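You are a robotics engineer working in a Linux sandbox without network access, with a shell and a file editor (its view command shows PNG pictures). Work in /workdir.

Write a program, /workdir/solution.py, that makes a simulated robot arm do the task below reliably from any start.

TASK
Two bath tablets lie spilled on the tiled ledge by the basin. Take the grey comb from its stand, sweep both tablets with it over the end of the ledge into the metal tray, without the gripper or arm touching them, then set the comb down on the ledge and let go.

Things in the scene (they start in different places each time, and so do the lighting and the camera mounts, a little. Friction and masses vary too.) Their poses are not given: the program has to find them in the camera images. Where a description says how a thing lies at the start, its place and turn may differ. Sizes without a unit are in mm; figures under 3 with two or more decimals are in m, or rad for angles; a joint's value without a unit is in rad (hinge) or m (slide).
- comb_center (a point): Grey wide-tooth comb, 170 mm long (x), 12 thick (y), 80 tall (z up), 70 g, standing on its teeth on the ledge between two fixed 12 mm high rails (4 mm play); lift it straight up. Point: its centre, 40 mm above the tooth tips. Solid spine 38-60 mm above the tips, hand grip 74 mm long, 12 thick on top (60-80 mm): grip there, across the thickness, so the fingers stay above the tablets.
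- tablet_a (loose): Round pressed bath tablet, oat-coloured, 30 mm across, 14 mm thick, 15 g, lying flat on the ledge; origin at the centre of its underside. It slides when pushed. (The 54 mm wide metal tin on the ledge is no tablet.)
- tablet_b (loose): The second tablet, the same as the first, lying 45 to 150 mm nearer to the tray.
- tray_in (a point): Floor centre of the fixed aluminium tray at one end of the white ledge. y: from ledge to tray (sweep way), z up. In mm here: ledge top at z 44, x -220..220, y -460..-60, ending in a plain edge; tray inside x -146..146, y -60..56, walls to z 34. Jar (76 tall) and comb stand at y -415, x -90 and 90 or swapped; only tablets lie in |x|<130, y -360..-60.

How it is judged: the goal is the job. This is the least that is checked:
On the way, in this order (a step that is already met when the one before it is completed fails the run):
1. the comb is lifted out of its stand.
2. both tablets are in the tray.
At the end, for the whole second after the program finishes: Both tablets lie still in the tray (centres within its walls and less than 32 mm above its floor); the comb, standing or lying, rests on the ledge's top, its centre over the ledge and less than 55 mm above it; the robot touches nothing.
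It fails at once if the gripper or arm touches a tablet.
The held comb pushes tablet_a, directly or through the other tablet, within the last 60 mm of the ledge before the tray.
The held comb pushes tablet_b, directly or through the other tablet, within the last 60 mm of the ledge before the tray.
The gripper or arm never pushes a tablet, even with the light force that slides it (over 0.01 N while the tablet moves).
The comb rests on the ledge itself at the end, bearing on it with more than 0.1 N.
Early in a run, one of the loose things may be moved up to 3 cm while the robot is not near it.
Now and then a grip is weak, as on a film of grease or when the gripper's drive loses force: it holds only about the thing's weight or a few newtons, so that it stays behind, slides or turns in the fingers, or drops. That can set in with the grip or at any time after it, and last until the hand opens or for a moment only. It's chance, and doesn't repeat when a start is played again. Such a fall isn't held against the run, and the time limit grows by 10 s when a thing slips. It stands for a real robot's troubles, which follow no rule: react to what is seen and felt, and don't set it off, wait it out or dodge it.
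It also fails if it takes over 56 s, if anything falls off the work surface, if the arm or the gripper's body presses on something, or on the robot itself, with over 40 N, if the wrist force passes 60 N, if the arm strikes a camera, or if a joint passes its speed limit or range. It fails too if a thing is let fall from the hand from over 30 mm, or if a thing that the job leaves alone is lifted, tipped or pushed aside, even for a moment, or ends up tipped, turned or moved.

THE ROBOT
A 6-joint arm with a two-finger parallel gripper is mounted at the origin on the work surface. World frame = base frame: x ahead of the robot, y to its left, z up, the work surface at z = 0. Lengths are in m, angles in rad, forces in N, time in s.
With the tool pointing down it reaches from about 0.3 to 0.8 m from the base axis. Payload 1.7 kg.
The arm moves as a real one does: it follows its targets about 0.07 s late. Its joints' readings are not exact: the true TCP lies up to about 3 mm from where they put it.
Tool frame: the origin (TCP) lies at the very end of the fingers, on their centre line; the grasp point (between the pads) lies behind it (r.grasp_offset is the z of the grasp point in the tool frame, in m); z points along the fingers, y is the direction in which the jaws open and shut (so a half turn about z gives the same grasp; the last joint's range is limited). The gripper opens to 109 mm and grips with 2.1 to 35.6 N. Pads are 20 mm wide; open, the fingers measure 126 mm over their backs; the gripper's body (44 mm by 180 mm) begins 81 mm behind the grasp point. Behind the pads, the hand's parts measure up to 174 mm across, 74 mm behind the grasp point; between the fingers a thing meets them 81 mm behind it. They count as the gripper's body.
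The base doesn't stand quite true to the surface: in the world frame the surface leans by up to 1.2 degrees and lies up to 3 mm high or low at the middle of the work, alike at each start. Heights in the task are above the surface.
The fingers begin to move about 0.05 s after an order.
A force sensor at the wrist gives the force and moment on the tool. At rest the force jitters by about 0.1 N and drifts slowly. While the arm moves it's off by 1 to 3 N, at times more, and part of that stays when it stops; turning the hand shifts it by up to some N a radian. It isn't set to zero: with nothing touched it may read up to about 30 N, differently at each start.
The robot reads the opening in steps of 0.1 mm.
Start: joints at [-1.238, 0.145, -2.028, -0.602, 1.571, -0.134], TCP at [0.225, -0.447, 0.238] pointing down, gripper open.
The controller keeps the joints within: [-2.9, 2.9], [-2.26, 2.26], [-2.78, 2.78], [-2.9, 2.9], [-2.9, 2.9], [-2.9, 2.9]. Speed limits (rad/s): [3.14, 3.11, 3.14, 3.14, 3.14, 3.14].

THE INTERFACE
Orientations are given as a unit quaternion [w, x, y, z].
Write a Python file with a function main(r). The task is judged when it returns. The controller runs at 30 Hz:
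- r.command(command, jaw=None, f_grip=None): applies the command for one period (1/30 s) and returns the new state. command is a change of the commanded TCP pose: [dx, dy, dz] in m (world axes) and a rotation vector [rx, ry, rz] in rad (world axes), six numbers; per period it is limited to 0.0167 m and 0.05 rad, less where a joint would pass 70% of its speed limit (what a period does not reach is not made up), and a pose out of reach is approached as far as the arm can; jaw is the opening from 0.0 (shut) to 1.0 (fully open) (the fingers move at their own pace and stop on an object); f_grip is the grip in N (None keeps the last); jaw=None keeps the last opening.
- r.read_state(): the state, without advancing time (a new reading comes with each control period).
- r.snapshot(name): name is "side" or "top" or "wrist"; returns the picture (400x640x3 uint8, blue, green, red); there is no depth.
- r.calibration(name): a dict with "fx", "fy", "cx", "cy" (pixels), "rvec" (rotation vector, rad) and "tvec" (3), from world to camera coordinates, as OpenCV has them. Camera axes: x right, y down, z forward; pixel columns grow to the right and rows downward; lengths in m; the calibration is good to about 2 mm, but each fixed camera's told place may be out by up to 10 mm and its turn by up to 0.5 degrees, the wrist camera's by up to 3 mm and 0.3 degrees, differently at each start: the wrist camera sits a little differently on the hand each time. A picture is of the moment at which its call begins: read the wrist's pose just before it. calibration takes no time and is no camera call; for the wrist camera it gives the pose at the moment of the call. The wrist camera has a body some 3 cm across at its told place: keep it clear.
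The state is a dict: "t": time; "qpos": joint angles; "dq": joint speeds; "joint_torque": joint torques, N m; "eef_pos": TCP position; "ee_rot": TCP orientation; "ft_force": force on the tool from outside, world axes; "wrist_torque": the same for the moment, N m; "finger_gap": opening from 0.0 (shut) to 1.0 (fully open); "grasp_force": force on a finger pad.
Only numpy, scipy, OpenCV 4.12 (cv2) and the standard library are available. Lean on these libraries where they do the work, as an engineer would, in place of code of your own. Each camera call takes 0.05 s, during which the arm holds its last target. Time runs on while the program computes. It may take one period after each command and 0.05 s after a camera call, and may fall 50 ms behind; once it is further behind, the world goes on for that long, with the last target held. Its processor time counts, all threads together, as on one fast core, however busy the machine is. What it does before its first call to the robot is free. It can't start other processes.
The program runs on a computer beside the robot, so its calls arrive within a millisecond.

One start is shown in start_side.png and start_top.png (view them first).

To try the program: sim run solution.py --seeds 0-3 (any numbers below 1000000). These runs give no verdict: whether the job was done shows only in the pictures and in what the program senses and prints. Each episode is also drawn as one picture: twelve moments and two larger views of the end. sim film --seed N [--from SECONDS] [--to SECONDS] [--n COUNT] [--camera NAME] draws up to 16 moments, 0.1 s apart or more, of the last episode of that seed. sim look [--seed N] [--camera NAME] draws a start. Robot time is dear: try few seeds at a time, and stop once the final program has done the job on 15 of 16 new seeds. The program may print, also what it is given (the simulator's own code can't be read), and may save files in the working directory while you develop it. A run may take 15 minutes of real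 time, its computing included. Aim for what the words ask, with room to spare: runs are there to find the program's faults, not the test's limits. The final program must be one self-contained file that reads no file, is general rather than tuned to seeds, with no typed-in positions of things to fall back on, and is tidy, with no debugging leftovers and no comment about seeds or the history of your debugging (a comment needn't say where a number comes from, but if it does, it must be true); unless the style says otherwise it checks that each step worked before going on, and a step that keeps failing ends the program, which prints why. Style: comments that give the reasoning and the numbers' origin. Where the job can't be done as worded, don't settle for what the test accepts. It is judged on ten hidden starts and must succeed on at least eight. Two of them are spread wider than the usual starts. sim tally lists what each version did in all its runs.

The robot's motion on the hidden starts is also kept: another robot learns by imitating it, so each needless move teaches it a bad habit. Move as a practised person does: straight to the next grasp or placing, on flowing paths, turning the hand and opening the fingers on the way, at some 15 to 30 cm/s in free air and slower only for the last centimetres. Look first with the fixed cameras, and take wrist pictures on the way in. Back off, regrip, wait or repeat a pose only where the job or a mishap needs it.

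View /workdir/start_side.png

View /workdir/start_top.png

```bash
cd /workdir; ls -la; sim --help; sim run --help; sim look --help; sim film --help; nproc; python3 -c "import cv2,scipy,numpy;print(cv2.__version__,scipy.__version__,numpy.__version__)"
```

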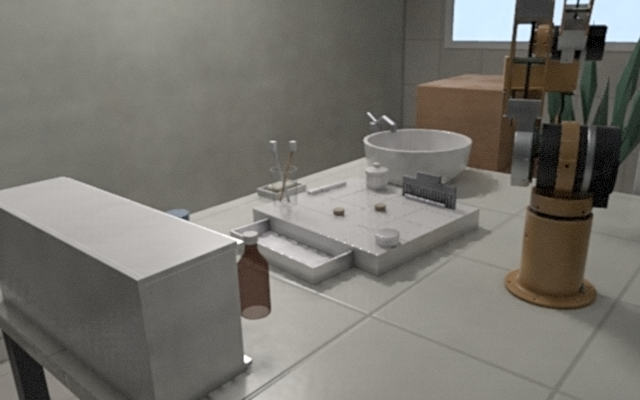

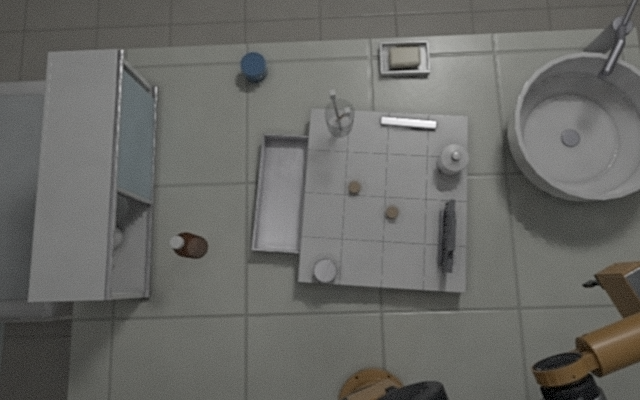

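```text
total 684
drwxr-xr-x  3 agent agent   4096 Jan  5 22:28 .
drwxr-xr-x 23 root  root    4096 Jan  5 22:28 ..
drwxr-xr-x  2 agent agent   4096 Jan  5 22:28 pics
-rw-r--r--  1 agent agent 331043 Jan  1  1970 start_side.png
-rw-r--r--  1 agent agent 352345 Jan  1  1970 start_top.png
usage: sim [-h] {run,look,film,tally} ...

positional arguments:
  {run,look,film,tally}

options:
  -h, --help            show this help message and exit
usage: sim run [-h] [--seeds SEEDS] [--film] program

positional arguments:
  program

options:
  -h, --help     show this help message and exit
  --seeds SEEDS
  --film
usage: sim look [-h] [--seed SEED] [--camera CAMERA]

options:
  -h, --help       show this help message and exit
  --seed SEED
  --camera CAMERA
usage: sim film [-h] [--seed SEED] [--from START] [--to STOP] [--n N]
                [--camera CAMERA]

options:
  -h, --help       show this help message and exit
  --seed SEED
  --from START
  --to STOP
  --n N
  --camera CAMERA
4
4.12.0 1.16.1 2.3.5
```

```bash
cd /workdir; for s in 0 1 2 3; do sim look --seed $s; done; sim look --seed 0 --camera wrist; ls -la pics; sim tally
```

```text
picture: /workdir/pics/look_1.png
picture: /workdir/pics/look_2.png
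picture: /workdir/pics/look_3.png
picture: /workdir/pics/look_4.png
picture: /workdir/pics/look_5.png
total 1564
drwxr-xr-x 2 agent agent   4096 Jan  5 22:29 .
drwxr-xr-x 3 agent agent   4096 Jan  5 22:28 ..
-rw-r--r-- 1 agent agent 315663 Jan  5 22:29 look_1.png
-rw-r--r-- 1 agent agent 317473 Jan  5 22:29 look_2.png
-rw-r--r-- 1 agent agent 324873 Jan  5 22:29 look_3.png
-rw-r--r-- 1 agent agent 323611 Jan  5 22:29 look_4.png
-rw-r--r-- 1 agent agent 297449 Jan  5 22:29 look_5.png
no runs yet
```

```bash
cd /workdir; for s in 0 1 2 3 4 5 6 7 8; do sim look --seed $s --camera top; done; python3 -c "
import cv2,numpy as np
L=[cv2.imread(f'pics/look_{i}.png') for i in range(1,15)]
print([l.shape for l in L])
cv2.imwrite('m1.png',np.vstack([np.hstack(L[0:3]),np.hstack(L[3:6])]))
cv2.imwrite('m2.png',np.vstack([np.hstack(L[5:8]),np.hstack(L[8:11]),np.hstack(L[11:14])]))
"
```

View /workdir/m1.png

View /workdir/m2.png

```text
picture: /workdir/pics/look_6.png
picture: /workdir/pics/look_7.png
picture: /workdir/pics/look_8.png
picture: /workdir/pics/look_9.png
picture: /workdir/pics/look_10.png
picture: /workdir/pics/look_11.png
picture: /workdir/pics/look_12.png
picture: /workdir/pics/look_13.png
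picture: /workdir/pics/look_14.png
[(400, 640, 3), (400, 640, 3), (400, 640, 3), (400, 640, 3), (400, 640, 3), (400, 640, 3), (400, 640, 3), (400, 640, 3), (400, 640, 3), (400, 640, 3), (400, 640, 3), (400, 640, 3), (400, 640, 3), (400, 640, 3)]
```

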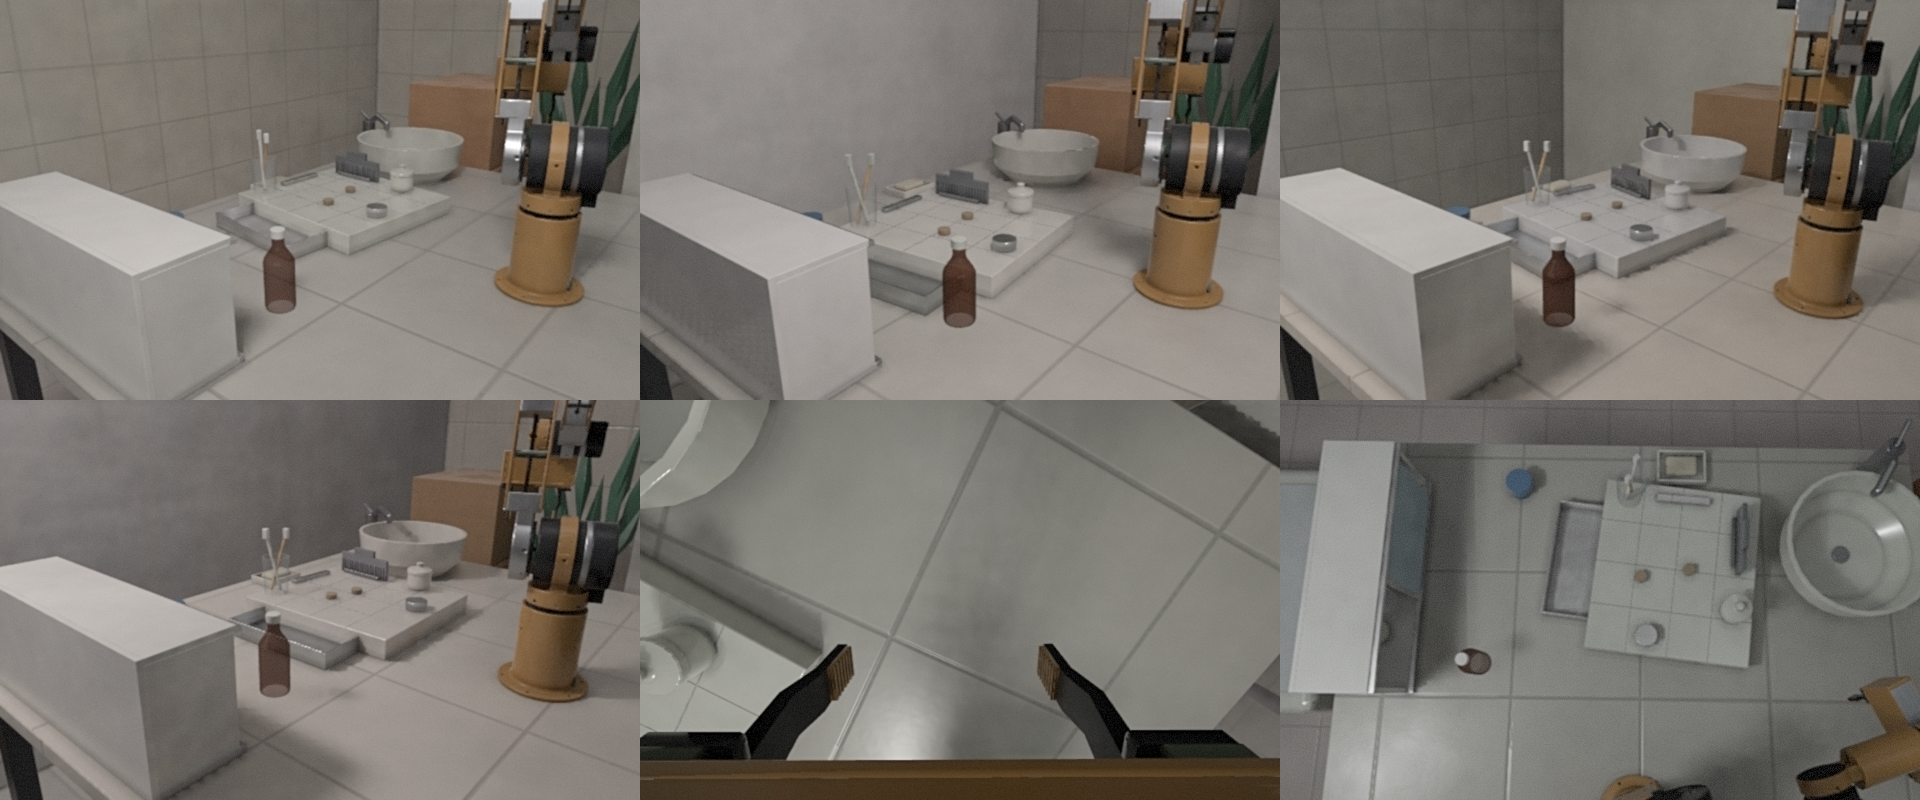

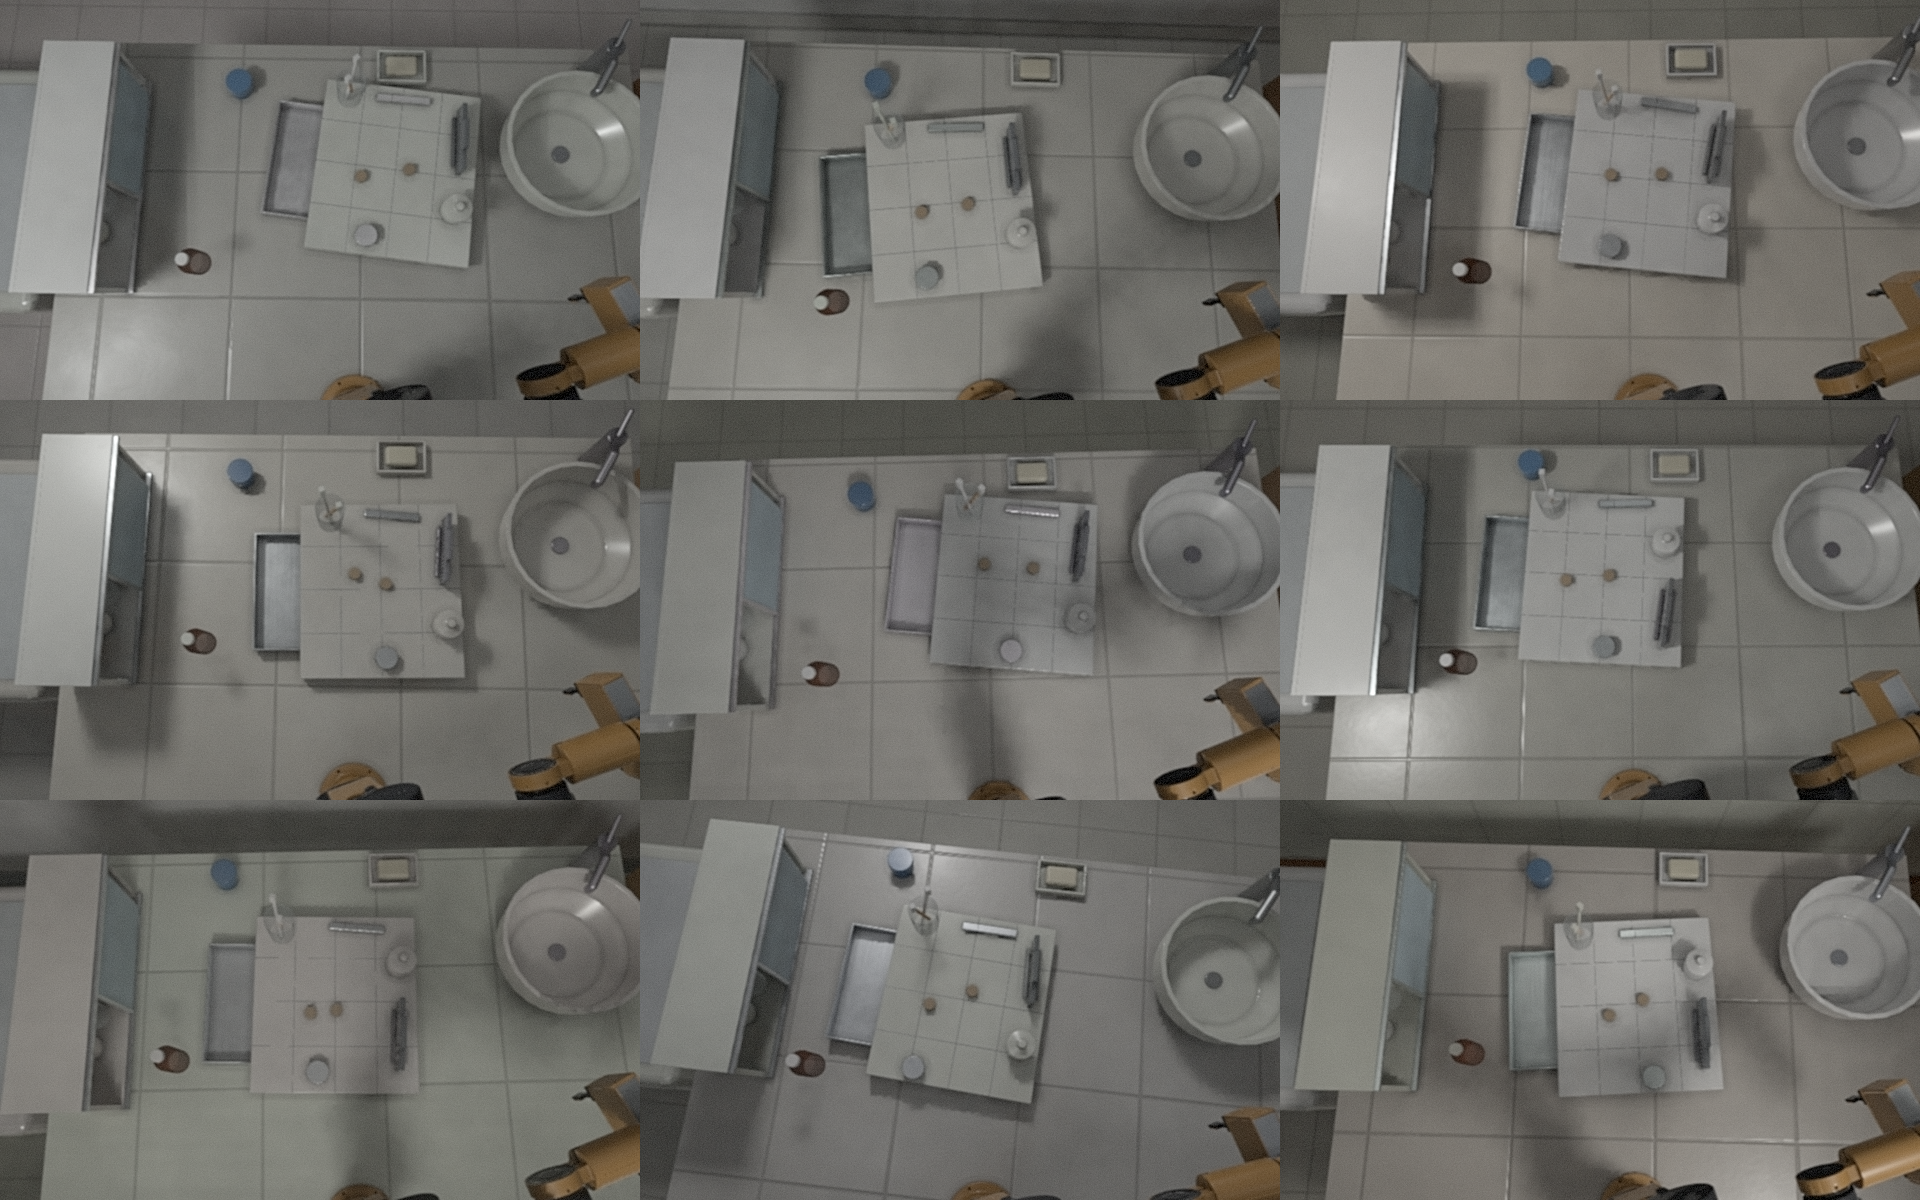

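```bash
cd /workdir; mkdir -p data; cat > grab.py <<'E'
import numpy as np, pickle, os, time
def main(r):
    s=r.read_state()
    d={'s':s}
    for n in ('top','side','wrist'):
        d[n]=(r.calibration(n), r.snapshot(n))
    d['top2']=r.snapshot('top')
    tag='%08d'%(abs(d['top'][0]['tvec'][0])*1e8%1e8)
    pickle.dump(d,open(f'/workdir/data/still_{tag}.pkl','wb'))
    print(tag,s)
    for n in ('top','side','wrist'): print(n,d[n][0])
E
time sim run grab.py --seeds 0-7; ls data
```

```text
seed 0: ran (1.5 s)
  peaks (forces smoothed over 0.04 s; joint_speed as a share of its limit): {'wrist_N': 0.07, 'joint_speed': 0.0}
  printed:
    06570615 {'t': 0.0, 'qpos': array([-1.23800508,  0.14560463, -2.02910938, -0.60192832,  1.57079739,
           -0.13400431]), 'dq': array([ 6.32369174e-04, -1.50719635e-04, -8.38572428e-04, -5.83776372e-04,
           -8.49702238e-04,  8.51978749e-05]), 'joint_torque': array([ 1.33231798e-01, -2.44541114e+01,  1.29287929e+01, -3.18623049e+00,
           -1.49578893e-05,  7.67078774e-03]), 'eef_pos': array([ 0.22488144, -0.44606901,  0.2376615 ]), 'ee_rot': array([-6.30490440e-04,  8.51476818e-01, -5.24391303e-01, -7.69330458e-04]), 'ft_force': array([  4.27866541,   8.30932314, -13.92358447]), 'wrist_torque': array([ 0.25786348, -0.01604722,  0.07107723]), 'grasp_force': 0.0, 'finger_gap': 1.0002574002574003}
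    top {'fx': 479.22873969516195, 'fy': 479.22873969516195, 'cx': 328.15465896065547, 'cy': 198.59944234176893, 'rvec': array([ 2.13558951, -2.11747618,  0.20163384]), 'tvec': array([0.06570615, 0.51103418, 1.14638578])}
    side {'fx': 536.790607210132, 'fy': 536.790607210132, 'cx': 325.9255243235025, 'cy': 202.63888529887342, 'rvec': array([ 0.78828813, -2.14626542,  1.51454834]), 'tvec': array([0.43084425, 0.15917708, 1.09001184])}
    wrist {'fx': 299.09590625815633, 'fy': 299.09590625815633, 'cx': 316.0946028956496, 'cy': 204.22894340207563, 'rvec': array([-0.70536254,  2.96456184,  0.42285811]), 'tvec': array([-0.00907227,  0.44320168,  0.54512162])}
seed 1: ran (1.5 s)
  peaks (forces smoothed over 0.04 s; joint_speed as a share of its limit): {'wrist_N': 0.07, 'joint_speed': 0.0}
  printed:
    05736526 {'t': 0.0, 'qpos': array([-1.23800308,  0.14560647, -2.02911218, -0.60193032,  1.57079795,
           -0.133999  ]), 'dq': array([ 0.00014473,  0.00019303, -0.00073457, -0.00031964,  0.00050724,
            0.00070049]), 'joint_torque': array([ 1.37386582e-01, -2.44792354e+01,  1.29382755e+01, -3.18338517e+00,
            2.11569004e-02,  1.78488740e-02]), 'eef_pos': array([ 0.22488222, -0.44606785,  0.23765976]), 'ee_rot': array([-6.31543247e-04,  8.51475951e-01, -5.24392708e-01, -7.70174758e-04]), 'ft_force': array([ 1.26108037, -7.86039717, -3.58873539]), 'wrist_torque': array([0.03172607, 0.01270846, 0.00320345]), 'grasp_force': 0.0, 'finger_gap': 1.0002574002574003}
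    top {'fx': 479.22873969516195, 'fy': 479.22873969516195, 'cx': 328.15465896065547, 'cy': 198.59944234176893, 'rvec': array([ 2.15183698, -2.11522356,  0.23361734]), 'tvec': array([0.05736527, 0.50912783, 1.12515328])}
    side {'fx': 536.790607210132, 'fy': 536.790607210132, 'cx': 325.9255243235025, 'cy': 202.63888529887342, 'rvec': array([ 0.77150084, -2.14984856,  1.53609696]), 'tvec': array([0.42243121, 0.17022176, 1.08259115])}
    wrist {'fx': 299.09590625815633, 'fy': 299.09590625815633, 'cx': 316.0946028956496, 'cy': 204.22894340207563, 'rvec': array([-0.70536254,  2.96456184,  0.42285811]), 'tvec': array([-0.00907122,  0.44320299,  0.54511693])}
seed 2: ran (1.5 s)
  peaks (forces smoothed over 0.04 s; joint_speed as a share of its limit): {'wrist_N': 0.07, 'joint_speed': 0.0}
  printed:
    09809987 {'t': 0.0, 'qpos': array([-1.23800038,  0.14560654, -2.02911089, -0.60192851,  1.57079577,
           -0.13399739]), 'dq': array([ 5.67946130e-05, -2.47238144e-04,  3.16022989e-04, -3.58680891e-05,
            1.65557510e-04, -4.33313329e-04]), 'joint_torque': array([ 1.33300626e-01, -2.44961240e+01,  1.29280441e+01, -3.18661244e+00,
            1.72353570e-03, -1.37941489e-02]), 'eef_pos': array([ 0.22488299, -0.4460675 ,  0.23765993]), 'ee_rot': array([-6.30883186e-04,  8.51476238e-01, -5.24392243e-01, -7.71095344e-04]), 'ft_force': array([ -0.31913831,  -3.04555457, -11.93257738]), 'wrist_torque': array([ 0.08988655, -0.17124194,  0.04325991]), 'grasp_force': 0.0, 'finger_gap': 1.0002574002574003}
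    top {'fx': 479.22873969516195, 'fy': 479.22873969516195, 'cx': 328.15465896065547, 'cy': 198.59944234176893, 'rvec': array([ 2.10993498, -2.11199792,  0.16918871]), 'tvec': array([0.09809987, 0.50565826, 1.12829223])}
    side {'fx': 536.790607210132, 'fy': 536.790607210132, 'cx': 325.9255243235025, 'cy': 202.63888529887342, 'rvec': array([ 0.80874962, -2.12560134,  1.54201183]), 'tvec': array([0.4378237 , 0.19205981, 1.09340186])}
    wrist {'fx': 299.09590625815633, 'fy': 299.09590625815633, 'cx': 316.0946028956496, 'cy': 204.22894340207563, 'rvec': array([-0.70536254,  2.96456184,  0.42285811]), 'tvec': array([-0.00907122,  0.44320935,  0.5451134 ])}
seed 3: ran (1.5 s)
  peaks (forces smoothed over 0.04 s; joint_speed as a share of its limit): {'wrist_N': 0.07, 'joint_speed': 0.0}
  printed:
    05455551 {'t': 0.0, 'qpos': array([-1.23800232,  0.14560618, -2.02911289, -0.60192874,  1.57080065,
           -0.13400006]), 'dq': array([-5.93352883e-05,  4.21053775e-04, -5.52308201e-05,  1.04502205e-04,
           -4.01028718e-04, -2.67715897e-04]), 'joint_torque': array([ 1.17264848e-01, -2.45244985e+01,  1.29237278e+01, -3.16511748e+00,
            1.07646502e-02, -2.74055264e-03]), 'eef_pos': array([ 0.22488293, -0.4460669 ,  0.23765927]), 'ee_rot': array([-6.33223042e-04,  8.51476425e-01, -5.24391937e-01, -7.70094399e-04]), 'ft_force': array([ 3.90346348, -0.04835722,  0.30073847]), 'wrist_torque': array([-0.01355669, -0.0489394 ,  0.03904715]), 'grasp_force': 0.0, 'finger_gap': 1.0002574002574003}
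    top {'fx': 479.22873969516195, 'fy': 479.22873969516195, 'cx': 328.15465896065547, 'cy': 198.59944234176893, 'rvec': array([ 2.16371295, -2.13118588,  0.156646  ]), 'tvec': array([0.05455551, 0.4904866 , 1.17882949])}
    side {'fx': 536.790607210132, 'fy': 536.790607210132, 'cx': 325.9255243235025, 'cy': 202.63888529887342, 'rvec': array([ 0.80347485, -2.14876968,  1.5336177 ]), 'tvec': array([0.43977949, 0.16581145, 1.09176036])}
    wrist {'fx': 299.09590625815633, 'fy': 299.09590625815633, 'cx': 316.0946028956496, 'cy': 204.22894340207563, 'rvec': array([-0.70536254,  2.96456184,  0.42285811]), 'tvec': array([-0.00907206,  0.44320456,  0.54511919])}
seed 4: ran (1.5 s)
  peaks (forces smoothed over 0.04 s; joint_speed as a share of its limit): {'wrist_N': 0.07, 'joint_speed': 0.0}
  printed:
    07681841 {'t': 0.0, 'qpos': array([-1.23800261,  0.14560655, -2.02911145, -0.60192713,  1.57079837,
           -0.13400019]), 'dq': array([ 0.00020268,  0.00023571, -0.00033298, -0.00060506, -0.00058719,
            0.00025294]), 'joint_torque': array([ 1.29959297e-01, -2.45109896e+01,  1.29236419e+01, -3.17901455e+00,
           -1.54109543e-02, -1.04774383e-02]), 'eef_pos': array([ 0.22488238, -0.4460673 ,  0.23765939]), 'ee_rot': array([-6.32513812e-04,  8.51476387e-01, -5.24391998e-01, -7.71029330e-04]), 'ft_force': array([-9.67780045, -0.77971977, -2.94446799]), 'wrist_torque': array([-0.03782582,  0.26038421,  0.07695793]), 'grasp_force': 0.0, 'finger_gap': 1.0002574002574003}
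    top {'fx': 479.22873969516195, 'fy': 479.22873969516195, 'cx': 328.15465896065547, 'cy': 198.59944234176893, 'rvec': array([ 2.09348297, -2.15654597,  0.19907853]), 'tvec': array([0.07681841, 0.52051186, 1.14483345])}
    side {'fx': 536.790607210132, 'fy': 536.790607210132, 'cx': 325.9255243235025, 'cy': 202.63888529887342, 'rvec': array([ 0.7858852 , -2.13821945,  1.50658412]), 'tvec': array([0.4413391 , 0.15002062, 1.09318079])}
    wrist {'fx': 299.09590625815633, 'fy': 299.09590625815633, 'cx': 316.0946028956496, 'cy': 204.22894340207563, 'rvec': array([-0.70536254,  2.96456184,  0.42285811]), 'tvec': array([-0.00907071,  0.44320111,  0.54511611])}
seed 5: ran (1.5 s)
  peaks (forces smoothed over 0.04 s; joint_speed as a share of its limit): {'wrist_N': 0.07, 'joint_speed': 0.0}
  printed:
    06427652 {'t': 0.0, 'qpos': array([-1.23800217,  0.14560443, -2.02911198, -0.6019318 ,  1.57079875,
           -0.13400272]), 'dq': array([ 4.71359637e-04,  8.12939667e-04, -4.76189051e-04, -9.19676983e-04,
           -4.43912496e-05,  7.41105958e-05]), 'joint_torque': array([ 1.31854437e-01, -2.45461048e+01,  1.29044516e+01, -3.17018382e+00,
           -2.05532384e-02,  8.92690917e-03]), 'eef_pos': array([ 0.22488295, -0.44606804,  0.23766116]), 'ee_rot': array([-6.30674378e-04,  8.51477164e-01, -5.24390742e-01, -7.68479811e-04]), 'ft_force': array([ 1.93710629, -9.7864009 , -1.90064635]), 'wrist_torque': array([-0.68457511, -0.08790709, -0.25888881]), 'grasp_force': 0.0, 'finger_gap': 1.0002574002574003}
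    top {'fx': 479.22873969516195, 'fy': 479.22873969516195, 'cx': 328.15465896065547, 'cy': 198.59944234176893, 'rvec': array([ 2.12492126, -2.14329009,  0.20082717]), 'tvec': array([0.06427653, 0.50251392, 1.16050695])}
    side {'fx': 536.790607210132, 'fy': 536.790607210132, 'cx': 325.9255243235025, 'cy': 202.63888529887342, 'rvec': array([ 0.76699684, -2.15054173,  1.50811758]), 'tvec': array([0.43093714, 0.1691544 , 1.09183949])}
    wrist {'fx': 299.09590625815633, 'fy': 299.09590625815633, 'cx': 316.0946028956496, 'cy': 204.22894340207563, 'rvec': array([-0.70536254,  2.96456184,  0.42285811]), 'tvec': array([-0.00907196,  0.44320881,  0.54511646])}
seed 6: ran (1.5 s)
  peaks (forces smoothed over 0.04 s; joint_speed as a share of its limit): {'wrist_N': 0.07, 'joint_speed': 0.0}
  printed:
    07005573 {'t': 0.0, 'qpos': array([-1.23800527,  0.1456041 , -2.02911205, -0.6019296 ,  1.5707951 ,
           -0.13399774]), 'dq': array([-1.01463878e-04,  6.76696633e-04, -8.04523713e-05, -6.60734639e-04,
           -4.87634775e-04,  3.05545318e-04]), 'joint_torque': array([ 1.24001557e-01, -2.45130118e+01,  1.29267765e+01, -3.16105978e+00,
            2.00597862e-02,  8.57433184e-03]), 'eef_pos': array([ 0.22488063, -0.44606852,  0.23766085]), 'ee_rot': array([-6.29876567e-04,  8.51475048e-01, -5.24394177e-01, -7.70388051e-04]), 'ft_force': array([-4.37285215, 11.03042513,  1.23497436]), 'wrist_torque': array([ 0.33526094,  0.1612916 , -0.34727212]), 'grasp_force': 0.0, 'finger_gap': 1.0002574002574003}
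    top {'fx': 479.22873969516195, 'fy': 479.22873969516195, 'cx': 328.15465896065547, 'cy': 198.59944234176893, 'rvec': array([ 2.09939023, -2.138662  ,  0.23575057]), 'tvec': array([0.07005573, 0.52046818, 1.11752898])}
    side {'fx': 536.790607210132, 'fy': 536.790607210132, 'cx': 325.9255243235025, 'cy': 202.63888529887342, 'rvec': array([ 0.78352477, -2.13373932,  1.52826295]), 'tvec': array([0.44793612, 0.15779312, 1.10444069])}
    wrist {'fx': 299.09590625815633, 'fy': 299.09590625815633, 'cx': 316.0946028956496, 'cy': 204.22894340207563, 'rvec': array([-0.70536254,  2.96456184,  0.42285811]), 'tvec': array([-0.00907144,  0.44320321,  0.54511764])}
seed 7: ran (1.5 s)
  peaks (forces smoothed over 0.04 s; joint_speed as a share of its limit): {'wrist_N': 0.07, 'joint_speed': 0.0}
  printed:
    02840889 {'t': 0.0, 'qpos': array([-1.23800453,  0.14560662, -2.02911248, -0.60193257,  1.57079839,
           -0.13400207]), 'dq': array([-1.44972686e-06,  9.53621181e-05, -9.51434117e-05, -2.26787301e-04,
            3.22992492e-04, -3.22414574e-04]), 'joint_torque': array([ 1.29461802e-01, -2.44914104e+01,  1.29112472e+01, -3.14278793e+00,
           -1.29571584e-02, -2.66377432e-02]), 'eef_pos': array([ 0.22488179, -0.44606851,  0.23766001]), 'ee_rot': array([-6.31143763e-04,  8.51476375e-01, -5.24392022e-01, -7.69340002e-04]), 'ft_force': array([ 2.31283899, -7.7519314 ,  0.86857942]), 'wrist_torque': array([-0.17028454, -0.06814991, -0.09455241]), 'grasp_force': 0.0, 'finger_gap': 1.0002574002574003}
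    top {'fx': 479.22873969516195, 'fy': 479.22873969516195, 'cx': 328.15465896065547, 'cy': 198.59944234176893, 'rvec': array([ 2.23152323, -1.98510929,  0.21867683]), 'tvec': array([0.02840889, 0.51853418, 1.12663084])}
    side {'fx': 536.790607210132, 'fy': 536.790607210132, 'cx': 325.9255243235025, 'cy': 202.63888529887342, 'rvec': array([ 0.77162386, -2.14176893,  1.49568286]), 'tvec': array([0.43648209, 0.14453533, 1.08693948])}
    wrist {'fx': 299.09590625815633, 'fy': 299.09590625815633, 'cx': 316.0946028956496, 'cy': 204.22894340207563, 'rvec': array([-0.70536254,  2.96456184,  0.42285811]), 'tvec': array([-0.00906992,  0.4432022 ,  0.54511256])}
8 run
still_02840889.pkl
still_05455551.pkl
still_05736526.pkl
still_06427652.pkl
still_06570615.pkl
still_07005573.pkl
still_07681841.pkl
still_09809987.pkl

real	0m6.413s
user	0m0.027s
sys	0m0.008s
```

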